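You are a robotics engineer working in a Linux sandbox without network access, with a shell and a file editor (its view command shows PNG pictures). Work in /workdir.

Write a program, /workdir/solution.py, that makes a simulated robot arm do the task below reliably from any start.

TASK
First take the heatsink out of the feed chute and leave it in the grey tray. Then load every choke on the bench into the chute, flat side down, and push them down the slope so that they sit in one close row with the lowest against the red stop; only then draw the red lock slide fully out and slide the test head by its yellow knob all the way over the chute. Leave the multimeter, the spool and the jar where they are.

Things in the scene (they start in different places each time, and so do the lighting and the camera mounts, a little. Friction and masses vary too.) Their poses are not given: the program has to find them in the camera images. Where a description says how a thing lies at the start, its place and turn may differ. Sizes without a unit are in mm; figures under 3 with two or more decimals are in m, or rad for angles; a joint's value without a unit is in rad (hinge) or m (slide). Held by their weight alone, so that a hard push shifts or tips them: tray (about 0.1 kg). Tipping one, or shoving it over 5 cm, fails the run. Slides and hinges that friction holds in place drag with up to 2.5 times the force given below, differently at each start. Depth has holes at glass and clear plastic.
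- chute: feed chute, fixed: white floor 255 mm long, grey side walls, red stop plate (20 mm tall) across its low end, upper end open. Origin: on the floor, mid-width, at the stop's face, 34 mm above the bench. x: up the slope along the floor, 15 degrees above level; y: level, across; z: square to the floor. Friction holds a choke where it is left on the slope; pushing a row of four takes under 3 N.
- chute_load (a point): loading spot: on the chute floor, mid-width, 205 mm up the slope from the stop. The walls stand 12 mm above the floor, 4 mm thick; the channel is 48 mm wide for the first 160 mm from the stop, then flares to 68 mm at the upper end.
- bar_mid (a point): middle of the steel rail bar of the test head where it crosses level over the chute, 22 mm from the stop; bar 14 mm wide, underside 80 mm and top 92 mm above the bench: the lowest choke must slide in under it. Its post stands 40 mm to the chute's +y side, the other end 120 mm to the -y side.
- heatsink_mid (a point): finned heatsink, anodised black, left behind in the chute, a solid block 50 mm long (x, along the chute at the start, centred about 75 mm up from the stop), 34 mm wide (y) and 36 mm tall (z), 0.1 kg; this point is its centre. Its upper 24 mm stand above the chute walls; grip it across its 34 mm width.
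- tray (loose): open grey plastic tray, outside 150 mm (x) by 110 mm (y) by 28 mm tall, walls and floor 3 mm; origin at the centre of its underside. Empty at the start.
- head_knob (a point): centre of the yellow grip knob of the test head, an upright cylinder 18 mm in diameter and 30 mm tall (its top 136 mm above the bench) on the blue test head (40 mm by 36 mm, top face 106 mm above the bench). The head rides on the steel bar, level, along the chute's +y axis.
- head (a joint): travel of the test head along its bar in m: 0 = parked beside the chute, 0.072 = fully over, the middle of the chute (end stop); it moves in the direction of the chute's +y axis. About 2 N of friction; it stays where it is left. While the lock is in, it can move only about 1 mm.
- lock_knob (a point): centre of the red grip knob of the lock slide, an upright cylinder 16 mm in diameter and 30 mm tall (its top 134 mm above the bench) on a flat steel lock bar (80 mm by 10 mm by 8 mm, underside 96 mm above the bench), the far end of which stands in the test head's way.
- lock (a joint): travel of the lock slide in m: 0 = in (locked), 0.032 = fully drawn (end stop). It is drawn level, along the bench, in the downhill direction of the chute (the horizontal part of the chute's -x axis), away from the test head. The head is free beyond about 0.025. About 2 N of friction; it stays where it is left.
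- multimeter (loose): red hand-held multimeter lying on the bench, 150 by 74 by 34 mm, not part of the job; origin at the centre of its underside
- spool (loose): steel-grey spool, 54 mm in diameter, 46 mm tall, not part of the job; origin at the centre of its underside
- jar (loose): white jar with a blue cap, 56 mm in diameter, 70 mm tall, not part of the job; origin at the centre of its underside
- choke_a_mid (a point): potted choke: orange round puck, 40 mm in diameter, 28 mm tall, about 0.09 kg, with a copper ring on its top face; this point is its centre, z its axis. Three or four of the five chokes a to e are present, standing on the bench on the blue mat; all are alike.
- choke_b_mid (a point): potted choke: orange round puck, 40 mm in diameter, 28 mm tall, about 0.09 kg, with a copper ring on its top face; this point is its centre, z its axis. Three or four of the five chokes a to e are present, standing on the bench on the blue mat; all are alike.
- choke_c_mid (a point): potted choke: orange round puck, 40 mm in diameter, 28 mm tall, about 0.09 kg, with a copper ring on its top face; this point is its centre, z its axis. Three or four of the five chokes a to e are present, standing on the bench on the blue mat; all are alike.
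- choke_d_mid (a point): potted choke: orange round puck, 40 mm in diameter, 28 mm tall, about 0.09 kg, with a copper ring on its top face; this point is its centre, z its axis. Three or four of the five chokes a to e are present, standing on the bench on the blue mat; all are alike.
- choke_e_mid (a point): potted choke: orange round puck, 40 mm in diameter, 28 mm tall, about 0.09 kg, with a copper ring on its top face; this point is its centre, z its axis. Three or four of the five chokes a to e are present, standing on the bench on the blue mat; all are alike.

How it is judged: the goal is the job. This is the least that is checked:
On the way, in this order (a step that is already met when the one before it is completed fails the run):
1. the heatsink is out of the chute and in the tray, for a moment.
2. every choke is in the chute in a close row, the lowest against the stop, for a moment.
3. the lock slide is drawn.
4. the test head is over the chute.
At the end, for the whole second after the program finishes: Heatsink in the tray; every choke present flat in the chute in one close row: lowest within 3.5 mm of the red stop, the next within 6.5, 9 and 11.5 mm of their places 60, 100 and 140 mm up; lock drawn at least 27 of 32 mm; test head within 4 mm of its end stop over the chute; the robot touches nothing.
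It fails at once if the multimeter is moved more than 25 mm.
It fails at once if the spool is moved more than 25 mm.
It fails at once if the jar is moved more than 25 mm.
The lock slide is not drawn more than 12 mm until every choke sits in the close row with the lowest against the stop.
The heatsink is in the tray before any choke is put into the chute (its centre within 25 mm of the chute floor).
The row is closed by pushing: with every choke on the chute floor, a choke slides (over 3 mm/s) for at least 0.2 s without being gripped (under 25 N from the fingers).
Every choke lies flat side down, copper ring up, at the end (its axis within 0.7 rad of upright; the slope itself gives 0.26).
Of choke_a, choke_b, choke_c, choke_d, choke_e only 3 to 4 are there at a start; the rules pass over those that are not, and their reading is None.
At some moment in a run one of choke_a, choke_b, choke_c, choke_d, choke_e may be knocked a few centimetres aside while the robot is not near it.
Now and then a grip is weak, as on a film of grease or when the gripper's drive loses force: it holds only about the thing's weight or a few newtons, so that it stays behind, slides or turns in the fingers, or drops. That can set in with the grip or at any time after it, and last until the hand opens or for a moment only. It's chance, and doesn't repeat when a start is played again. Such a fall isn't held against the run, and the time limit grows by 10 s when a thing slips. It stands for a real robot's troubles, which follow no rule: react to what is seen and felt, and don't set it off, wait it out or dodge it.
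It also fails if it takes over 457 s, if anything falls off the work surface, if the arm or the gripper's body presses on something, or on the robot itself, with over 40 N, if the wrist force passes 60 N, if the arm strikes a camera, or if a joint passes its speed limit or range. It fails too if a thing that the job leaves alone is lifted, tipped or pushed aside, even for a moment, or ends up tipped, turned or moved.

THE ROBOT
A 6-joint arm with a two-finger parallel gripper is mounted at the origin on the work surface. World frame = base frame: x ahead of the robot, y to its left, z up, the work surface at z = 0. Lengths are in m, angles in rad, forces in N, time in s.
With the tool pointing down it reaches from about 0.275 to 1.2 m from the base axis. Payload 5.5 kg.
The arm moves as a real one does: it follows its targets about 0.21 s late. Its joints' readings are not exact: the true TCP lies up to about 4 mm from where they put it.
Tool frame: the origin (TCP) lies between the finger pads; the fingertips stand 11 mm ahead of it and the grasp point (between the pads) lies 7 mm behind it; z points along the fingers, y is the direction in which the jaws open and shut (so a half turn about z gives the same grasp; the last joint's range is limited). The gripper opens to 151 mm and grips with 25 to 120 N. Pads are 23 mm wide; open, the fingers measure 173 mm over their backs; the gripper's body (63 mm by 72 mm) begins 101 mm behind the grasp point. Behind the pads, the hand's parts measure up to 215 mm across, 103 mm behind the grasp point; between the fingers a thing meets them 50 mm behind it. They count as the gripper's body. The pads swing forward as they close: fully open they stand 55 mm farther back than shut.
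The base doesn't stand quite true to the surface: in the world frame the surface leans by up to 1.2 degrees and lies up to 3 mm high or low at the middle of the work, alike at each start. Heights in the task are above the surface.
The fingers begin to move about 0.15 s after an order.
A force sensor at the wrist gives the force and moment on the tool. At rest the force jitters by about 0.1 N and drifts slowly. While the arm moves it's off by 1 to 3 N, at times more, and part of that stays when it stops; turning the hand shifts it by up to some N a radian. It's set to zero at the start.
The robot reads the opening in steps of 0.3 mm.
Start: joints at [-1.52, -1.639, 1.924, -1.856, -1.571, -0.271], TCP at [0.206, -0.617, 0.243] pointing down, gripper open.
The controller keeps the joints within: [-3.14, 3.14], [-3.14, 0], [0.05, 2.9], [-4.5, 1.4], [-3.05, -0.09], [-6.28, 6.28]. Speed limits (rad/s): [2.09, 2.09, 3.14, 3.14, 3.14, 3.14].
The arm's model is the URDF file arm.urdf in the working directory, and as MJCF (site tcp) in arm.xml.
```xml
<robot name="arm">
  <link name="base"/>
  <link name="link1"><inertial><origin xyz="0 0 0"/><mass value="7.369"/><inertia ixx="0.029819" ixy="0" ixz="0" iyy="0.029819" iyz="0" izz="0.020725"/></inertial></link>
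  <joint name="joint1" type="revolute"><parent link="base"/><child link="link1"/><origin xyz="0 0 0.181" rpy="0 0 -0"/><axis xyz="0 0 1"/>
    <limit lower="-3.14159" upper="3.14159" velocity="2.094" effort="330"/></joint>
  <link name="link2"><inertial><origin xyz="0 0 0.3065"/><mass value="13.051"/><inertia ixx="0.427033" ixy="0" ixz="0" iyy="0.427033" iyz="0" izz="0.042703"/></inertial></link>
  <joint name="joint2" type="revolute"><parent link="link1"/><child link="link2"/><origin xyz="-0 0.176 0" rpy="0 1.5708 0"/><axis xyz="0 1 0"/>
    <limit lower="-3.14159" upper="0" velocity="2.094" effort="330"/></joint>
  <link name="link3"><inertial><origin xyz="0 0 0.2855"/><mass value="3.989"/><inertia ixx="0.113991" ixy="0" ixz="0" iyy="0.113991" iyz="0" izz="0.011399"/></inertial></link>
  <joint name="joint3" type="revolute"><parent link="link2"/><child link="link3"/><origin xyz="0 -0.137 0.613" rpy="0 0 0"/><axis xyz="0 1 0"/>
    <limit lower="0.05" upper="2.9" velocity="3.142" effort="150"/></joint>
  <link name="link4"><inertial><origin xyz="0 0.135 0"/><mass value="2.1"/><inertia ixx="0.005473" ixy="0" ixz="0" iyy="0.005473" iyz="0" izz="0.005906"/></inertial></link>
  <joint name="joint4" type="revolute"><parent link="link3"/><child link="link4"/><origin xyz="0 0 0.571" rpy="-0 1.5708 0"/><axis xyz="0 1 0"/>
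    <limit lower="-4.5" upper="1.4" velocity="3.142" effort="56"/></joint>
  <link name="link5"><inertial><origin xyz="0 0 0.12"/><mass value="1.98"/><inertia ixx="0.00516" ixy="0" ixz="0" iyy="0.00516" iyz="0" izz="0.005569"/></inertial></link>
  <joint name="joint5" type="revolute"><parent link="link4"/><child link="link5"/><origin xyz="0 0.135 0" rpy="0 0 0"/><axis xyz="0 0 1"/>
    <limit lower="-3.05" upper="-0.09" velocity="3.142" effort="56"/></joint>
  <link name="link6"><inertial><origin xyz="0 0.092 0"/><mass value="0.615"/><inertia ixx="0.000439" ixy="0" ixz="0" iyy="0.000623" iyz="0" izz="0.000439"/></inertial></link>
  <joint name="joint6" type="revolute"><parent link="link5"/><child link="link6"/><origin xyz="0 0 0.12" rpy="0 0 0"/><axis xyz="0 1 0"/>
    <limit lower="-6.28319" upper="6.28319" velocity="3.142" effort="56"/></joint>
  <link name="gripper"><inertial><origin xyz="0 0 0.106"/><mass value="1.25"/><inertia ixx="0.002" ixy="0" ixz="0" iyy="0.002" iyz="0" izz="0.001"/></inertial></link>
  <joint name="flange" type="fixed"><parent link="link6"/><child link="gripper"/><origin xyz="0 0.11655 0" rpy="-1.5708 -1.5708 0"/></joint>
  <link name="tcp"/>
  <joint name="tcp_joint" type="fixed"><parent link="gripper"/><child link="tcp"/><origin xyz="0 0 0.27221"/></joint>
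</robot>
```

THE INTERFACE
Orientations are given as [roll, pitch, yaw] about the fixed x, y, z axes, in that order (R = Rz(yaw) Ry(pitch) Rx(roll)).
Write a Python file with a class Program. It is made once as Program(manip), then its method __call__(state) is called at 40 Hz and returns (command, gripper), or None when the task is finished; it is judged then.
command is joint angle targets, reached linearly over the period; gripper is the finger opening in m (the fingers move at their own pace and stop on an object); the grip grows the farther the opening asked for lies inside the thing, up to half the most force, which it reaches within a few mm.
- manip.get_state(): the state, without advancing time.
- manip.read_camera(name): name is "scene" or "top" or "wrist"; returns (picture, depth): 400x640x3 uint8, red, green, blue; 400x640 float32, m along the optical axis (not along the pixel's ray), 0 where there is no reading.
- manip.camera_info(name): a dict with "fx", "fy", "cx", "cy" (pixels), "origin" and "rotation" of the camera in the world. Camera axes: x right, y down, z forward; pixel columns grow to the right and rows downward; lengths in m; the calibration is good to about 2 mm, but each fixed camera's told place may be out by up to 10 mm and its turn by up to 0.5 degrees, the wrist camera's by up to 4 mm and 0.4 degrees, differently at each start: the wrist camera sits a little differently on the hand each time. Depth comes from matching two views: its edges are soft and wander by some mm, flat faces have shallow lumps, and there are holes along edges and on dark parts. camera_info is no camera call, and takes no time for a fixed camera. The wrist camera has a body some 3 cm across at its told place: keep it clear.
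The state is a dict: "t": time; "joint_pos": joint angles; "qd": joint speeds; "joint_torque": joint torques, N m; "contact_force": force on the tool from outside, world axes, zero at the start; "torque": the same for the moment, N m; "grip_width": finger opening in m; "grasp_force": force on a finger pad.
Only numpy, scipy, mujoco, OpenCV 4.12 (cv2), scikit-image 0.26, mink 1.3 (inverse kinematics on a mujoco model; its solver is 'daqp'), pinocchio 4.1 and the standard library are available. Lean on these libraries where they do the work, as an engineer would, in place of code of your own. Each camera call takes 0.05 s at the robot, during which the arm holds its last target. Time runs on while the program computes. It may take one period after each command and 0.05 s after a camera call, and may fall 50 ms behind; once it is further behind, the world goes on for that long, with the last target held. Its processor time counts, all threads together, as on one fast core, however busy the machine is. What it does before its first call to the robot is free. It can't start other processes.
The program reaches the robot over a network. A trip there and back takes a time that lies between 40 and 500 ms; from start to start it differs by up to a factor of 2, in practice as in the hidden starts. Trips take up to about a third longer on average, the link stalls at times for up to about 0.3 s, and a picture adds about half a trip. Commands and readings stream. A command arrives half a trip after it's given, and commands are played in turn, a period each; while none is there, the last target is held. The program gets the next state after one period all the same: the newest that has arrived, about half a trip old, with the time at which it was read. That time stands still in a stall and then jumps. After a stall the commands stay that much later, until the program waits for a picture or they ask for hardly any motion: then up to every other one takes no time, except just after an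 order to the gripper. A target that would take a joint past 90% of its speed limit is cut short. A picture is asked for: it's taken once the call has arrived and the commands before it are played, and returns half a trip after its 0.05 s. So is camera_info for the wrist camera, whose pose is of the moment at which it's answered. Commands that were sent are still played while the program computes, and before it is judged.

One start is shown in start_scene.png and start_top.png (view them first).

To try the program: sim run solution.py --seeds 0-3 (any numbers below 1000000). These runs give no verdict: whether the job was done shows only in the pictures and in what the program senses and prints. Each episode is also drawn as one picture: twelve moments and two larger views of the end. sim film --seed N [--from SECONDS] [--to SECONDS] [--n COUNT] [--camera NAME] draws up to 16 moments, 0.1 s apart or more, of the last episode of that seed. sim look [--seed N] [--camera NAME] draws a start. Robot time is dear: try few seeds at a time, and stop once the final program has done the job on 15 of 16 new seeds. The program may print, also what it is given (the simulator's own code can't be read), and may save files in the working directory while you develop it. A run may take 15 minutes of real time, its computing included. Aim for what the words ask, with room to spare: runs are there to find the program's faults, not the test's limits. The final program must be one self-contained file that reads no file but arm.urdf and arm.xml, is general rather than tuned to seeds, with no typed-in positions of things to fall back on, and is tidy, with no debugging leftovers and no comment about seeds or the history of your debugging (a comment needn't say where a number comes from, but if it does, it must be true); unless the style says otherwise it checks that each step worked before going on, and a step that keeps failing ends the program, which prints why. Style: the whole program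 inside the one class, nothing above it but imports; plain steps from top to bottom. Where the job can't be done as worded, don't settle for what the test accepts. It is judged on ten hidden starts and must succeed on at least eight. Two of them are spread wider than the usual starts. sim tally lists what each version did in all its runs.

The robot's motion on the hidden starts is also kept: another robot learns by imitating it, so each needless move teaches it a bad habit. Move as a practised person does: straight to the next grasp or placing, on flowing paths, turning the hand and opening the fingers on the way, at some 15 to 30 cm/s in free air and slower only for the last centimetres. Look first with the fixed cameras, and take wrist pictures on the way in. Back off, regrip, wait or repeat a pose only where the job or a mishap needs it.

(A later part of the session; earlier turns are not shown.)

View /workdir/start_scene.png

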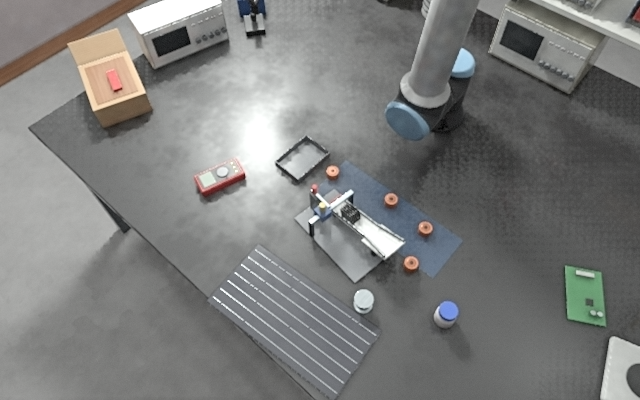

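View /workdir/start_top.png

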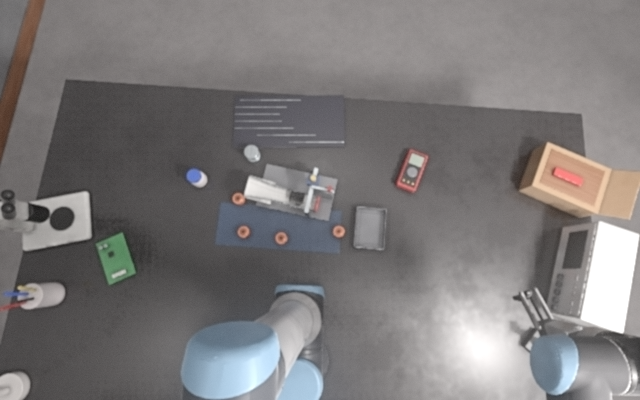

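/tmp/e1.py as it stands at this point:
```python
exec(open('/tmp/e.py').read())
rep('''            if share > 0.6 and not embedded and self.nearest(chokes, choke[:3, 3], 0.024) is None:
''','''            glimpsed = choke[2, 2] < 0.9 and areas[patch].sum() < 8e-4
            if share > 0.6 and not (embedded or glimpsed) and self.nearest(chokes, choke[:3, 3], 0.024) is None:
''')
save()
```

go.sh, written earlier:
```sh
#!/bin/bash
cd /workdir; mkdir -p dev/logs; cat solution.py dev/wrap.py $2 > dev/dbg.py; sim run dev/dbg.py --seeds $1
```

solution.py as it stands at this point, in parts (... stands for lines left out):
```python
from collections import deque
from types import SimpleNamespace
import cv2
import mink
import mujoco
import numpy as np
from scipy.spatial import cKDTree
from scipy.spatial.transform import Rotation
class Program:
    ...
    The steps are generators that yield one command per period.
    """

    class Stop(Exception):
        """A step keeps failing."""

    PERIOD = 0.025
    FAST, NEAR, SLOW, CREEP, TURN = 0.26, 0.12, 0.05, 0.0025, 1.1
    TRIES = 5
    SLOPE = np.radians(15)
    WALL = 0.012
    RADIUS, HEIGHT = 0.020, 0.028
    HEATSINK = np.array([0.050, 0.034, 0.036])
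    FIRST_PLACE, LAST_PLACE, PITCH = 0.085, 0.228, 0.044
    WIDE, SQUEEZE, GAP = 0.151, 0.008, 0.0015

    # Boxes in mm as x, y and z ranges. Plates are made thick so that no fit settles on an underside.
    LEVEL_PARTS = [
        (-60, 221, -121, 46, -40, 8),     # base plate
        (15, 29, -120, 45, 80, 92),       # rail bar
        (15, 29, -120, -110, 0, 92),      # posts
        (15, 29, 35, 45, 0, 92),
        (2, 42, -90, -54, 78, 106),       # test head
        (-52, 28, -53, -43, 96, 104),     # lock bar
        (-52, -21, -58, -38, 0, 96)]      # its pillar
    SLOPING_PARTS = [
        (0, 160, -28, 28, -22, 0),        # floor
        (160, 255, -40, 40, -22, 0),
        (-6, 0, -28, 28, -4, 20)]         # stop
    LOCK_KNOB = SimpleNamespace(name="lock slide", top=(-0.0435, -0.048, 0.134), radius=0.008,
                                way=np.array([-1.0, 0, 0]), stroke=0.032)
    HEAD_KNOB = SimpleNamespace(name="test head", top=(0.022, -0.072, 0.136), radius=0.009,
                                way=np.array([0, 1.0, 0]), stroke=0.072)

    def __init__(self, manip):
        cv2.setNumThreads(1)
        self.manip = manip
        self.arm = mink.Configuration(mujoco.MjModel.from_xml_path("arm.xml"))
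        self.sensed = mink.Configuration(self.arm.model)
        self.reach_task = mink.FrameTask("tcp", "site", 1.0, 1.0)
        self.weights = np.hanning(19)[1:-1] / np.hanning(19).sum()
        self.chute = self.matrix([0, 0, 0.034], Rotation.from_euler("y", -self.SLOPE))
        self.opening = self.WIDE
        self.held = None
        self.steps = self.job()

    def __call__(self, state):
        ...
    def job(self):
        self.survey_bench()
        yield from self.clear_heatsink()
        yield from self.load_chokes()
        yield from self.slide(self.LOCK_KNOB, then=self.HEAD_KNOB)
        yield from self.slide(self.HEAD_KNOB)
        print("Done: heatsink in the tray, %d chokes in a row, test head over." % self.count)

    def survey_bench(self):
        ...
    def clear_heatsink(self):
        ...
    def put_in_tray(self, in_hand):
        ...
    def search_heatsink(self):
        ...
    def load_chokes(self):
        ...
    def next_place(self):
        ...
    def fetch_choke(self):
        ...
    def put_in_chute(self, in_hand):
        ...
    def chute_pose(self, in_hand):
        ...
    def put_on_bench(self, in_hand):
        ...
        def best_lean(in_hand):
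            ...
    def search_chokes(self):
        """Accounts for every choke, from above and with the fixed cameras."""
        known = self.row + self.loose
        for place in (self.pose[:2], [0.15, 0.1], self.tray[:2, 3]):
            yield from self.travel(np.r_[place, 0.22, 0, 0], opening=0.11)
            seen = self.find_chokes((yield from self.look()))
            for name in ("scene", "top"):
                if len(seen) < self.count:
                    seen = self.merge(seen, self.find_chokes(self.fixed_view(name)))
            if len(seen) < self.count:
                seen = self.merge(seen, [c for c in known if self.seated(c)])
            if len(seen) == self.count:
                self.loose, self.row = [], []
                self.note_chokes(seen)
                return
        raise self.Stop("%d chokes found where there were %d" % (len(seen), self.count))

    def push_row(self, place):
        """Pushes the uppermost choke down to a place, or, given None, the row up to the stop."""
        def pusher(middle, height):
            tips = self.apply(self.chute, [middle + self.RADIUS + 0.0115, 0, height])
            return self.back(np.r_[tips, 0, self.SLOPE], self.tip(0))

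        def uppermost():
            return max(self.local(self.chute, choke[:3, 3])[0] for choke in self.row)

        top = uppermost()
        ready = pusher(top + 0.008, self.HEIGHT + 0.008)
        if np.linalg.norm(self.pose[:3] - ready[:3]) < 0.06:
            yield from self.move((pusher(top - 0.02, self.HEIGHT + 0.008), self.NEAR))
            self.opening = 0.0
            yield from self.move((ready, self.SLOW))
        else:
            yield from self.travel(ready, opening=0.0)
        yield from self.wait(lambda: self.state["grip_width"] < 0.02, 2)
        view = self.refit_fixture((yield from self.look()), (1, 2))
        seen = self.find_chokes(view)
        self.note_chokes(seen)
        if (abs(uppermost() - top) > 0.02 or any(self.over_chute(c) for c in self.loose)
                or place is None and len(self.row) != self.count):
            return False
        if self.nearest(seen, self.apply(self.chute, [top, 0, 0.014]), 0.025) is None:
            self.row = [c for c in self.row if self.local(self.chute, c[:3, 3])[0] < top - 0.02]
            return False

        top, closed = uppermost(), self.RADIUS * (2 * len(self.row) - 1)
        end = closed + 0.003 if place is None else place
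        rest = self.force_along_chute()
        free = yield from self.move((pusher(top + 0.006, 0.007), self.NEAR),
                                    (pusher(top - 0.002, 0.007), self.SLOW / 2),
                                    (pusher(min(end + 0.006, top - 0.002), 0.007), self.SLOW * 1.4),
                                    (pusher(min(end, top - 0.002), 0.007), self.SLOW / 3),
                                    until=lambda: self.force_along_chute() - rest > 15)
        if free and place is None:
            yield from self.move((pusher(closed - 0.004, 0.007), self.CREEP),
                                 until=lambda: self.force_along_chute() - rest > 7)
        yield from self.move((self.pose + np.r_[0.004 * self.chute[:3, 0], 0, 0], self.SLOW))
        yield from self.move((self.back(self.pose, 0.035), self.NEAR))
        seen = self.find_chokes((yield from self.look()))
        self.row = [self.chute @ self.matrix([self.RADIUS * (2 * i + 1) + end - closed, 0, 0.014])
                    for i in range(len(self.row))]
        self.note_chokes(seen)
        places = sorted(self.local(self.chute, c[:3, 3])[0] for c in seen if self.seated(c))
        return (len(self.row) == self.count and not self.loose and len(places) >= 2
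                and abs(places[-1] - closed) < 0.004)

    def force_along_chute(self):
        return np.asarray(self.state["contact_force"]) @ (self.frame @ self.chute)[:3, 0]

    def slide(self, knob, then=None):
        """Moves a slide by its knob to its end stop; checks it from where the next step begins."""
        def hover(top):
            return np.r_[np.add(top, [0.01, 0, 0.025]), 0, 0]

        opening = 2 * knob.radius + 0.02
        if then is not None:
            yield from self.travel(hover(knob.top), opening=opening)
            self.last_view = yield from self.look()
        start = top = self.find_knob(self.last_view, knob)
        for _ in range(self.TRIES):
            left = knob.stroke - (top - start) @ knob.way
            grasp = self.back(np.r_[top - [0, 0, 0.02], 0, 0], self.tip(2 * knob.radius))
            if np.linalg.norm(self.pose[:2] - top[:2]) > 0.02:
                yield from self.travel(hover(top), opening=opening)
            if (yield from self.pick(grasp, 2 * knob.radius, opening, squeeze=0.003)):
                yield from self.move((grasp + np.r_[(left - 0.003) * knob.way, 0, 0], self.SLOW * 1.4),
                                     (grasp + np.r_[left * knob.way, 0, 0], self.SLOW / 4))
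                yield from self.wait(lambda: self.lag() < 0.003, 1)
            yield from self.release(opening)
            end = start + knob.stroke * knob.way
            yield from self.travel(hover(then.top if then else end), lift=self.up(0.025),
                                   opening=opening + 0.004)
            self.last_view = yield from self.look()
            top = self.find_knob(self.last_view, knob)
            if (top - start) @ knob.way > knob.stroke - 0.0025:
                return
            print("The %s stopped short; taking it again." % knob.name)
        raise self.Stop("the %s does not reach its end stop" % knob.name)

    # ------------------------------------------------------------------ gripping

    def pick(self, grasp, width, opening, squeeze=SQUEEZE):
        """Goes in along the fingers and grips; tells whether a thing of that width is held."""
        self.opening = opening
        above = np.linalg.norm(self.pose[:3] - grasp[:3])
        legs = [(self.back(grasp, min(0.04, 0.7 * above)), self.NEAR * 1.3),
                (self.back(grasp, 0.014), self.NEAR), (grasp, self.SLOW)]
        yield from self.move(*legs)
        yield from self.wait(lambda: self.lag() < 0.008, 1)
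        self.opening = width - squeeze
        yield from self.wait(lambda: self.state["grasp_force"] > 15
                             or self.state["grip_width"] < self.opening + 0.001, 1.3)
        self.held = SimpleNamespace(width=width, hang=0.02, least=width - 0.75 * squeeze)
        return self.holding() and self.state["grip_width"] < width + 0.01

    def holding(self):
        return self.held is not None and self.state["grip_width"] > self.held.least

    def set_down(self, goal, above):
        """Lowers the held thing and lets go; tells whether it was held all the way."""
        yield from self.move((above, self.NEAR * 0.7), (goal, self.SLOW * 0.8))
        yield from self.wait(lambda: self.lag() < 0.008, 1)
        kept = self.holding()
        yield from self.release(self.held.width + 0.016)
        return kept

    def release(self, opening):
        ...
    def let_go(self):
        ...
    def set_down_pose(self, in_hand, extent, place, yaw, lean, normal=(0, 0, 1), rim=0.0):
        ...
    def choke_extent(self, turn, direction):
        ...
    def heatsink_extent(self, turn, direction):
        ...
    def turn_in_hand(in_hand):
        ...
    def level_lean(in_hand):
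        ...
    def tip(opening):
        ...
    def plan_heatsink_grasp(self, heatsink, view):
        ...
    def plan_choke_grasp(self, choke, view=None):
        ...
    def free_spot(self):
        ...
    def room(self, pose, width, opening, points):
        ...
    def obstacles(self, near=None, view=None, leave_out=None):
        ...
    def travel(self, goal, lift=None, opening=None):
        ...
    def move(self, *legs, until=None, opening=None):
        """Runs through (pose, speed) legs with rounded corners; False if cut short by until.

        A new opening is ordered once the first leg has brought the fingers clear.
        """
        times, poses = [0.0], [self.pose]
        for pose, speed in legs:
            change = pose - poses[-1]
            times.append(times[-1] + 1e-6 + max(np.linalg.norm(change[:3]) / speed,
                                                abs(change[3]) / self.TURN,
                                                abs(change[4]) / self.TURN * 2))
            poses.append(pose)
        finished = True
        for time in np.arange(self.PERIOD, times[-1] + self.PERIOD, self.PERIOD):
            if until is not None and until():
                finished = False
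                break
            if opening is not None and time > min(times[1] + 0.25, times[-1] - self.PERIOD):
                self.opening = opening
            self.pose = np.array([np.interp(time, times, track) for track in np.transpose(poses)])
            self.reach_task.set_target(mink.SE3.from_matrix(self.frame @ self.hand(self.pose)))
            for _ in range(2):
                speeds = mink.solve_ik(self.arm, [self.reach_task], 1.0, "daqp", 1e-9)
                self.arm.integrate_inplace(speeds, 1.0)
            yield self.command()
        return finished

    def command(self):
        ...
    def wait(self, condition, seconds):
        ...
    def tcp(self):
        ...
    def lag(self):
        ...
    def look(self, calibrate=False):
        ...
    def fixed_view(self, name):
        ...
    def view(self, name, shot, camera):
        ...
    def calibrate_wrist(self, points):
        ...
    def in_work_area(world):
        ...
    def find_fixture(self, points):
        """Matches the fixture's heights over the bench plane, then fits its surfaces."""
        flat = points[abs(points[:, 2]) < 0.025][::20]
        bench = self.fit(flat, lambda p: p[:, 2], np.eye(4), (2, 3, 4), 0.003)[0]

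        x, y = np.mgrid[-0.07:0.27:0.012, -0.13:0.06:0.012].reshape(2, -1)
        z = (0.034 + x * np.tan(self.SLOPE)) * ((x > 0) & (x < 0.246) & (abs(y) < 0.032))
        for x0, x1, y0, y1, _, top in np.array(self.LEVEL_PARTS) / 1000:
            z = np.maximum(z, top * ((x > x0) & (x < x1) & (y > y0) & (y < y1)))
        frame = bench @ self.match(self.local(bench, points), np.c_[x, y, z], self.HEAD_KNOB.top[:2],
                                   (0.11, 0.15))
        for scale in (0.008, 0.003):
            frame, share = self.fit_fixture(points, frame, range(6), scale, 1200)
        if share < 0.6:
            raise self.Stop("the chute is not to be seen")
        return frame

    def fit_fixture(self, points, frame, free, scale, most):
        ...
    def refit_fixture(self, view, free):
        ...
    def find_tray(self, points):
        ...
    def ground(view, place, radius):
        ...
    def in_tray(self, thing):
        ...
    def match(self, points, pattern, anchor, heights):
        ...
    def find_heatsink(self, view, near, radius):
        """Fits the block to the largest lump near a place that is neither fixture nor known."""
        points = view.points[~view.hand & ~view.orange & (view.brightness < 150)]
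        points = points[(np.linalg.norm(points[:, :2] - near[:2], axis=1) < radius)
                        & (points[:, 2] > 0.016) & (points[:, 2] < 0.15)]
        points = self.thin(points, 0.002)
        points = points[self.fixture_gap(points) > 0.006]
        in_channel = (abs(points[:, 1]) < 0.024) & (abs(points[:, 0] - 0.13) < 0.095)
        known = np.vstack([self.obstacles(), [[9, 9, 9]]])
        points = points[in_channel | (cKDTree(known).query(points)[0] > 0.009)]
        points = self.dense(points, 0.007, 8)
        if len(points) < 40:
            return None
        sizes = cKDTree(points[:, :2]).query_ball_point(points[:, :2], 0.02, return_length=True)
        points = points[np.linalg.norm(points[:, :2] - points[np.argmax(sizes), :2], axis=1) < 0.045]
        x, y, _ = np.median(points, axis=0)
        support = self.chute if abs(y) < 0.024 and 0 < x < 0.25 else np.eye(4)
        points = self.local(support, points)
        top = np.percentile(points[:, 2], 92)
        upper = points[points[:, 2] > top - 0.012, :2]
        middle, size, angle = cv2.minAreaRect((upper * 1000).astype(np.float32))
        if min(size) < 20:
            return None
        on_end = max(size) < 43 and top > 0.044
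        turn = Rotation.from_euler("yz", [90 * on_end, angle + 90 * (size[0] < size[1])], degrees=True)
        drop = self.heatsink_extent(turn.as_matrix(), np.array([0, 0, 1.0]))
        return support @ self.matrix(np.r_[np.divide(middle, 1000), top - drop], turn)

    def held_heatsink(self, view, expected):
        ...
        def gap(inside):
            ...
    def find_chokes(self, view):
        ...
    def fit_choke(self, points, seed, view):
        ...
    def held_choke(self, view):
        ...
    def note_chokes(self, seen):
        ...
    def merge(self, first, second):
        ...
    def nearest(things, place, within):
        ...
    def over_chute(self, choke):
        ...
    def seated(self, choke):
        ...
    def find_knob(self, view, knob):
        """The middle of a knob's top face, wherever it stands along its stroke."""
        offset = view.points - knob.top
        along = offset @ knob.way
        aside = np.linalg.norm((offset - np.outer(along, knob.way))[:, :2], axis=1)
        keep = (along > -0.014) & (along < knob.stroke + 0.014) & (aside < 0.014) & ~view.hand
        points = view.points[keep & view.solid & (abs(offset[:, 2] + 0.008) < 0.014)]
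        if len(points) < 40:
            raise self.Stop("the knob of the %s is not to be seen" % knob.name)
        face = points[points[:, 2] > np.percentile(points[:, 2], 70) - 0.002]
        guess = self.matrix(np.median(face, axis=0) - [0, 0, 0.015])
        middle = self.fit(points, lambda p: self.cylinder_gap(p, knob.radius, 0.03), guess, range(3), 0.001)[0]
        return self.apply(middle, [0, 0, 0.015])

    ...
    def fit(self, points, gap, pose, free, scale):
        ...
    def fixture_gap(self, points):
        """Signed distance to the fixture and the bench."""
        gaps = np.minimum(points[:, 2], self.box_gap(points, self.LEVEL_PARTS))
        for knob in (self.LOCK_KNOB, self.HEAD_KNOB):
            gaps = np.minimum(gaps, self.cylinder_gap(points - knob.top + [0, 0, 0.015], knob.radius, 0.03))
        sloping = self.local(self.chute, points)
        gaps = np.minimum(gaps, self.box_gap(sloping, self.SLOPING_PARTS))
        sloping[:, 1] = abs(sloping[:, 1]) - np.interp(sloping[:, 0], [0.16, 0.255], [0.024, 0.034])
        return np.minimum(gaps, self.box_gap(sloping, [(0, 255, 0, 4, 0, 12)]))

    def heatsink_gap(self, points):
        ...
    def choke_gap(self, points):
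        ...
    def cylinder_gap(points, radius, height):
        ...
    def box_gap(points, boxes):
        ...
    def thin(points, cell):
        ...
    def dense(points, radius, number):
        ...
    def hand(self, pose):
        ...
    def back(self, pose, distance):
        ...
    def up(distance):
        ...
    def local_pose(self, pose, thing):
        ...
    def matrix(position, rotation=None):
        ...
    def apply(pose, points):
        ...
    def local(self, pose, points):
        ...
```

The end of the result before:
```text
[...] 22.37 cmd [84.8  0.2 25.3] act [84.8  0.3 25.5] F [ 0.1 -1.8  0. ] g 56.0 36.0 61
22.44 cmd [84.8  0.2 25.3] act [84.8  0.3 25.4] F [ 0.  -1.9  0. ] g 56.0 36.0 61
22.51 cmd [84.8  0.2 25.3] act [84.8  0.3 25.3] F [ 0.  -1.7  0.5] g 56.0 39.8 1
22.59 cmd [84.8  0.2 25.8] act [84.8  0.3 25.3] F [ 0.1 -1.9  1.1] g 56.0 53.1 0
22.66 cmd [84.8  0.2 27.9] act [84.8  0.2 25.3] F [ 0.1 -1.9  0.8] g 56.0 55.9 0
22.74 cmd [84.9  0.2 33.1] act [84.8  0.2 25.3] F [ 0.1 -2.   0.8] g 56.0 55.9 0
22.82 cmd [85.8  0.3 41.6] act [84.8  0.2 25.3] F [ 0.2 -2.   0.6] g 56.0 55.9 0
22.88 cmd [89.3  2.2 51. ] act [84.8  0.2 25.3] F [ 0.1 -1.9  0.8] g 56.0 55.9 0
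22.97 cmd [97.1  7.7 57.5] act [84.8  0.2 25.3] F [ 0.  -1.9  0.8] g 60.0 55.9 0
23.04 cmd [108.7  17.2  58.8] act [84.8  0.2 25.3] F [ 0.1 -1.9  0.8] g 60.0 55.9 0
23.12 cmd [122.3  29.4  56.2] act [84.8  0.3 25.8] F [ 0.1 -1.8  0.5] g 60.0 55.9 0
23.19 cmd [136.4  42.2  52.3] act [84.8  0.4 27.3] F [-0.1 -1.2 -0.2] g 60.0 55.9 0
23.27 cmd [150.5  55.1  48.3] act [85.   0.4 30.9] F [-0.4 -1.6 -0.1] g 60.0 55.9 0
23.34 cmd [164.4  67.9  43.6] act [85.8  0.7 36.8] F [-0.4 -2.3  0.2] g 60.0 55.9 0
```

```bash
cd /workdir; cat > /tmp/e1.py <<'E'
exec(open('/tmp/e.py').read())
rep("0.26, 0.12, 0.05, 0.0025, 1.1","0.26, 0.12, 0.05, 0.005, 1.1")
rep("0.151, 0.008, 0.0015","0.151, 0.004, 0.0015")
between("    LOCK_KNOB = Simple","    def __init__",'''    # The middles of the knobs' top faces at both ends of their strokes.
    LOCK = SimpleNamespace(name="lock slide", radius=0.008,
                           start=np.array([-0.0405, -0.048, 0.134]), end=np.array([-0.0725, -0.048, 0.134]))
    HEAD = SimpleNamespace(name="test head", radius=0.009,
                           start=np.array([0.022, -0.072, 0.136]), end=np.array([0.022, 0.0, 0.136]))

''')
rep('''        yield from self.slide(self.LOCK_KNOB, then=self.HEAD_KNOB)
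        yield from self.slide(self.HEAD_KNOB)
''','''        view = yield from self.look_over_knob(self.LOCK.start)
        view = yield from self.slide(self.LOCK, view, then=self.HEAD.start)
        yield from self.slide(self.HEAD, view, then=self.HEAD.end)
''')
between("    def slide(","    # ------------------------------------------------------------------ gripping",'''    def slide(self, knob, view, then):
        """Moves a slide by its knob to its end stop, and checks it from above the place `then`."""
        way = (knob.end - knob.start) / np.linalg.norm(knob.end - knob.start)
        top = self.find_knob(view, knob)
        for _ in range(self.TRIES):
            if np.linalg.norm(self.pose[:2] - top[:2]) > 0.02:
                top = self.find_knob((yield from self.look_over_knob(top)), knob)
            left = (knob.end - top) @ way + 0.0005
            grasp = self.back(np.r_[top - [0, 0, 0.02], 0, 0], self.tip(2 * knob.radius))
            if (yield from self.pick(grasp, 2 * knob.radius, self.KNOB_OPENING)):
                yield from self.move((grasp + np.r_[(left - 0.003) * way, 0, 0], self.PUSH),
                                     (grasp + np.r_[left * way, 0, 0], self.SLOW / 4))
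                yield from self.wait(lambda: self.lag() < 0.003, 1)
            yield from self.release(self.KNOB_OPENING)
            view = yield from self.look_over_knob(then)
            top = self.find_knob(view, knob)
            if (knob.end - top) @ way < 0.0025:
                return view
            print("The %s stopped short; taking it again." % knob.name)
        raise self.Stop("the %s does not reach its end stop" % knob.name)

    def look_over_knob(self, top):
        yield from self.travel(np.r_[top + [0.01, 0, 0.025], 0, 0], opening=self.KNOB_OPENING)
        return (yield from self.look())

''')
rep("    FAST, NEAR, SLOW, CREEP, TURN = 0.26, 0.12, 0.05,","    FAST, NEAR, PUSH, SLOW, CREEP, TURN = 0.26, 0.12, 0.07, 0.05,")
rep("    WIDE, SQUEEZE, GAP = 0.151, ","    WIDE, KNOB_OPENING, SQUEEZE, GAP = 0.151, 0.038, ")
rep("opening, squeeze=SQUEEZE):","opening):")
between("        yield from self.wait(lambda: self.lag() < 0.008, 1)\n        self.opening = width - squeeze","    def set_down(self","""        yield from self.wait(lambda: self.lag() < 0.012, 1)
        for self.opening in np.linspace(width + 0.004, width - self.SQUEEZE, 8):
            yield self.command()
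        yield from self.wait(lambda: self.state["grasp_force"] > 15
                             or self.state["grip_width"] < self.opening + 0.0006, 1.3)
        self.held = SimpleNamespace(width=width, hang=0.02)
        return self.holding() and self.state["grip_width"] < width + 0.01

    def holding(self):
        \"\"\"Whether something keeps the fingers from the opening asked for.\"\"\"
        return self.held is not None and self.state["grip_width"] > self.opening + 0.0006

""")
rep("self.HEAD_KNOB.top[:2]","self.HEAD.start[:2]")
between("        for knob in (self.LOCK_KNOB","        sloping = self.local","")
between("        offset = view.points - knob.top","        if len(points) < 40:\n            raise",'''        x, y, z = view.points.T
        low, high = np.minimum(knob.start, knob.end) - 0.014, np.maximum(knob.start, knob.end) + 0.014
        keep = (x > low[0]) & (x < high[0]) & (y > low[1]) & (y < high[1]) & (abs(z - knob.end[2] + 0.008) < 0.014)
        points = view.points[keep & view.solid & ~view.hand]
''')
rep("times[1] + 0.25","times[1] + 0.35")
between("        if np.linalg.norm(self.pose[:3] - ready[:3]) < 0.06:","        else:\n            yield from self.travel(ready",'''        if np.linalg.norm(self.pose[:3] - ready[:3]) < 0.06:
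            yield from self.move((pusher(top - 0.02, self.HEIGHT + 0.008), self.NEAR),
                                 (ready, self.PUSH), opening=0.0)
''')
rep("end = closed + 0.003 if","end = closed + 0.002 if")
rep("self.SLOW * 1.4),\n                                    (pusher(min(end, ","self.PUSH),\n                                    (pusher(min(end, ")
rep("closed - 0.004, 0.007","closed - 0.003, 0.007")
between("        yield from self.move((self.pose + np.r_[0.004","        seen = self.find_chokes((yield from self.look()))\n        self.row = [self.chute",'''        # A pad that rose while still pressing would tip the choke.
        clear = self.pose + np.r_[0.014 * self.chute[:3, 0], 0, 0]
        yield from self.move((clear, self.SLOW), (self.back(clear, 0.035), self.NEAR))
''')
rep("abs(places[-1] - closed) < 0.004","abs(places[-1] - closed) < 0.0035")
save()
E
python /tmp/e1.py; dev/go.sh 1-4; for f in $(ls -t dev/logs/*.txt | head -4|tac); do echo $f; grep -v "^[0-9.]* \(pick\|set_down\).*True" $f | cut -c1-230; done
```

```text
seed 1: ran (74.45 s, 0.49 s of it while the program computed)
  peaks (forces smoothed over 0.04 s; joint_speed as a share of its limit): {'wrist_N': 23.14, 'joint_speed': 0.48}
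  printed:
    Done: heatsink in the tray, 3 chokes in a row, test head over.
    /workdir/dev/logs/2238070
seed 2: ran (3.38 s, 0.2 s of it while the program computed)
  peaks (forces smoothed over 0.04 s; joint_speed as a share of its limit): {'wrist_N': 0.03, 'joint_speed': 0.0}
  printed:
    Stopped: the chute is not to be seen
    /workdir/dev/logs/2236437
seed 3: ran (69.34 s, 0.56 s of it while the program computed)
  peaks (forces smoothed over 0.04 s; joint_speed as a share of its limit): {'wrist_N': 23.72, 'joint_speed': 0.38}
  printed:
    Done: heatsink in the tray, 3 chokes in a row, test head over.
    /workdir/dev/logs/2237870
seed 4: ran (75.53 s, 0.72 s of it while the program computed)
  peaks (forces smoothed over 0.04 s; joint_speed as a share of its limit): {'wrist_N': 23.16, 'joint_speed': 0.33}
  printed:
    Done: heatsink in the tray, 3 chokes in a row, test head over.
    /workdir/dev/logs/2238076
seed 1 drawn, picture: /workdir/pics/film_19_1.png
seed 3 drawn, picture: /workdir/pics/film_19_3.png
seed 4 drawn, picture: /workdir/pics/film_19_4.png
4 run
dev/logs/2236437.txt

dev/logs/2237870.txt
1.4 chokes [[430.7, 232.5, 16.0, 0.0, 0.0, 1.0], [64.5, 182.3, 16.2, 0.0, 0.0, 1.0], [171.4, 245.8, 16.6, 0.0, 0.0, 1.0]]
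1.4 chokes [[436.1, 219.5, 16.3, 0.0, 0.0, 1.0], [176.8, 236.6, 11.2, 0.0, 0.0, 1.0], [69.3, 174.7, 12.5, 0.0, 0.0, 1.0]]
6.4 refit [1.2, 8.6, 0.5, 0.4, 0.1, -0.5]
6.4 hs [68.4, -0.1, 69.4, -0.1, -15.0, 0.3]
11.9 heldhs [0.0, -0.0, 12.2, 179.9, 15.0, 180.0] [2.2, 0.0, 11.6, 179.9, 15.6, 180.0]
16.6 chokes [[64.6, 179.9, 14.0, 0.0, 0.0, 1.0]]
21.2 refit [-0.0, -0.0, -0.0, 0.0, 0.0, -0.0]
21.2 chokes [[67.7, 0.2, 129.4, -0.27, -0.01, 0.96], [175.4, 242.7, 15.3, -0.0, -0.02, 1.0], [435.7, 227.8, 15.6, -0.03, -0.0, 1.0]]
21.2 held [0.1, 0.2, 9.4, 0.01, -0.01, -1.0]
26.3 chokes [['S', 82.0, -1.3, 11.1, -0.01, 0.01, 1.0], [173.2, 241.5, 14.1, 0.0, 0.0, 1.0]]
31.2 refit [-0.0, 0.0, 0.1, 0.0, 0.0, -0.0]
31.2 chokes [[107.5, 0.4, 119.7, -0.26, -0.0, 0.97], ['S', 83.4, 0.3, 14.2, 0.0, -0.02, 1.0], [435.2, 227.5, 15.2, -0.01, -0.02, 1.0]]
31.2 held [-0.1, 0.4, 9.5, 0.0, -0.0, -1.0]
36.5 chokes [[479.4, 251.0, 14.1, 0.01, -0.01, 1.0]]
38.9 chokes [[479.5, 249.9, 14.2, -0.01, 0.0, 1.0]]
44.5 refit [-0.0, -0.0, 0.0, 0.0, 0.0, -0.0]
44.5 chokes [['S', 83.2, 0.2, 14.3, 0.01, 0.01, 1.0], [152.0, 0.3, 132.2, -0.26, -0.0, 0.97], ['S', 126.1, -0.6, 14.3, -0.01, -0.0, 1.0]]
44.5 held [-0.3, 0.3, 9.4, 0.01, -0.0, -1.0]
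46.4 push None
48.5 refit [0.0, -0.0, 0.0, 0.0, 0.0, -0.0]
48.5 chokes [['S', 82.3, -0.2, 14.4, -0.0, -0.01, 1.0], ['S', 125.6, -0.3, 14.3, -0.0, 0.01, 1.0], ['S', 168.9, -0.7, 14.3, -0.0, -0.02, 1.0]]
53.4 chokes [['S', 64.5, -0.2, 14.2, 0.02, -0.01, 1.0], ['S', 19.3, -0.8, 14.5, -0.06, -0.02, 1.0], ['S', 102.0, -0.6, 14.3, 0.02, -0.0, 1.0]]
53.4 pushed True
55.8 lock slide [-42.1 -47.8 134. ]
61.8 lock slide [-73.2 -48.6 134.1]
61.8 test head [ 22.8 -71.2 136.3]
67.8 test head [ 22.5  -0.2 136.1]
dev/logs/2238070.txt
1.8 chokes [[177.9, 136.3, 15.9, 0.0, 0.0, 1.0], [363.3, 161.4, 14.2, 0.0, 0.0, 1.0], [22.8, 143.3, 14.4, 0.0, 0.0, 1.0]]
1.8 chokes [[370.5, 150.7, 16.7, 0.0, 0.0, 1.0], [184.2, 127.5, 15.3, 0.0, 0.0, 1.0], [28.0, 132.7, 16.1, 0.0, 0.0, 1.0]]
6.7 refit [6.2, 7.3, 6.8, 0.7, -0.1, -0.1]
6.7 hs [67.8, -0.3, 69.8, -0.0, -15.0, 0.2]
12.6 heldhs [0.0, -0.0, 12.2, 180.0, 15.0, 180.0] [-1.5, 0.0, 11.5, 180.0, 15.0, 180.0]
17.9 chokes [[22.4, 138.6, 13.4, -0.0, 0.0, 1.0], [367.9, 156.5, 13.6, -0.01, -0.0, 1.0]]
23.4 refit [0.0, 0.1, 0.1, -0.0, 0.0, -0.0]
23.4 chokes [[68.3, 0.2, 131.9, -0.26, 0.01, 0.96], [178.8, 132.9, 14.5, 0.01, -0.02, 1.0]]
23.4 held [-0.4, 0.3, 9.6, 0.01, 0.01, -1.0]
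28.6 chokes [['S', 82.1, -0.9, 13.7, 0.0, -0.0, 1.0], [177.5, 132.2, 13.6, -0.01, -0.01, 1.0]]
33.6 refit [-0.0, -0.1, 0.1, -0.0, 0.0, -0.0]
33.6 chokes [[108.8, 0.1, 116.3, -0.25, 0.0, 0.97], ['S', 83.7, 0.1, 14.1, -0.0, -0.0, 1.0], [367.2, 158.3, 15.2, -0.03, 0.07, 1.0]]
33.6 held [-0.1, -0.0, 13.3, -0.0, 0.0, -1.0]
39.0 chokes [[364.1, 154.6, 13.4, 0.0, 0.01, 1.0]]
41.8 chokes [[364.9, 155.6, 13.3, 0.02, -0.0, 1.0]]
47.2 refit [-0.0, -0.1, -0.0, -0.0, 0.0, -0.0]
47.2 chokes [['S', 83.3, 0.1, 14.1, -0.01, -0.0, 1.0], [152.7, -0.0, 127.3, -0.28, 0.02, 0.96], ['S', 133.3, 4.0, 14.3, 0.01, 0.01, 1.0]]
47.2 held [-0.3, -0.1, 14.6, -0.0, 0.02, -1.0]
49.4 push None
51.7 refit [0.0, -0.4, -0.0, -0.0, 0.0, -0.0]
51.7 chokes [['S', 82.1, -0.2, 14.2, -0.01, 0.0, 1.0], ['S', 133.3, 4.8, 14.3, 0.0, 0.0, 1.0], ['S', 175.8, 0.2, 14.2, 0.0, 0.01, 1.0]]
56.9 chokes [['S', 64.6, 4.1, 14.2, 0.02, -0.01, 1.0], ['S', 19.0, -0.8, 14.3, -0.05, 0.01, 1.0], ['S', 100.6, -1.2, 14.3, 0.01, -0.0, 1.0]]
56.9 pushed True
59.7 lock slide [-41.6 -47.2 134. ]
66.2 lock slide [-73.7 -48.6 134.2]
66.2 test head [ 22.2 -71.2 136.4]
72.9 test head [2.260e+01 1.000e-01 1.359e+02]
dev/logs/2238076.txt
1.8 chokes [[276.2, 318.2, 16.3, 0.0, 0.0, 1.0], [303.6, 118.8, 16.8, 0.0, 0.0, 1.0], [339.2, 187.3, 17.1, 0.0, 0.0, 1.0]]
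1.8 chokes [[310.3, 110.9, 15.3, 0.0, 0.0, 1.0], [347.0, 178.2, 17.5, 0.0, 0.0, 1.0], [286.3, 310.9, 13.5, 0.0, 0.0, 1.0]]
6.9 refit [7.8, -4.2, -9.7, 0.1, -0.1, -0.1]
6.9 hs [68.4, -1.1, 69.2, -0.0, 15.0, 180.0]
12.8 heldhs [-0.0, -0.0, 12.2, 180.0, -15.0, 0.0] [-1.3, -0.0, 10.6, 180.0, -15.2, 0.0]
19.0 chokes [[276.8, 315.3, 14.0, -0.01, 0.01, 1.0], [304.8, 114.6, 14.3, 0.01, 0.01, 1.0], [339.6, 182.0, 14.8, -0.05, 0.05, 1.0]]
24.7 refit [0.0, 0.2, 0.1, -0.0, 0.0, -0.0]
24.7 chokes [[67.4, -0.1, 128.2, -0.27, 0.0, 0.96], [279.3, 317.8, 14.8, -0.02, 0.02, 1.0], [342.0, 185.2, 14.9, 0.01, 0.01, 1.0]]
24.7 held [-0.0, 0.1, 9.3, -0.0, 0.0, -1.0]
30.5 chokes [[276.5, 314.1, 13.7, 0.01, 0.01, 1.0], [339.5, 181.9, 14.0, 0.01, 0.0, 1.0]]
36.2 refit [-0.0, -0.3, 0.1, -0.0, 0.0, -0.0]
36.2 chokes [[110.3, 0.5, 121.2, -0.26, 0.01, 0.97], ['S', 83.9, 0.2, 14.2, 0.0, -0.0, 1.0], [278.8, 318.1, 14.4, -0.01, -0.0, 1.0]]
36.2 held [-0.2, 0.3, 9.3, -0.0, 0.01, -1.0]
41.8 chokes [[277.4, 313.3, 13.3, 0.0, 0.01, 1.0]]
47.9 refit [0.0, -0.3, 0.0, -0.0, 0.0, -0.0]
47.9 chokes [['S', 84.3, -0.4, 14.2, 0.0, -0.01, 1.0], [152.0, 0.2, 132.2, -0.27, 0.0, 0.96], ['S', 126.6, 0.3, 14.2, 0.0, 0.0, 1.0]]
47.9 held [-0.4, -0.0, 9.5, 0.01, 0.0, -1.0]
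50.1 push None
52.4 refit [0.0, -0.3, 0.1, -0.0, 0.0, -0.0]
52.4 chokes [['S', 81.7, 0.3, 14.4, -0.0, 0.01, 1.0], ['S', 126.7, -0.2, 14.3, 0.02, -0.01, 1.0], ['S', 169.0, 0.4, 14.4, -0.01, 0.01, 1.0]]
57.7 chokes [['S', 64.7, 0.6, 14.1, 0.01, 0.02, 1.0], ['S', 19.0, 0.1, 14.2, -0.03, 0.01, 1.0], ['S', 101.2, -0.4, 14.2, 0.0, 0.0, 1.0]]
57.7 pushed True
60.4 lock slide [-41.8 -47.  134. ]
67.1 lock slide [-70.7 -48.6 134.2]
67.1 test head [ 22.8 -70.8 136.3]
73.9 test head [ 22.8   0.5 136. ]
```

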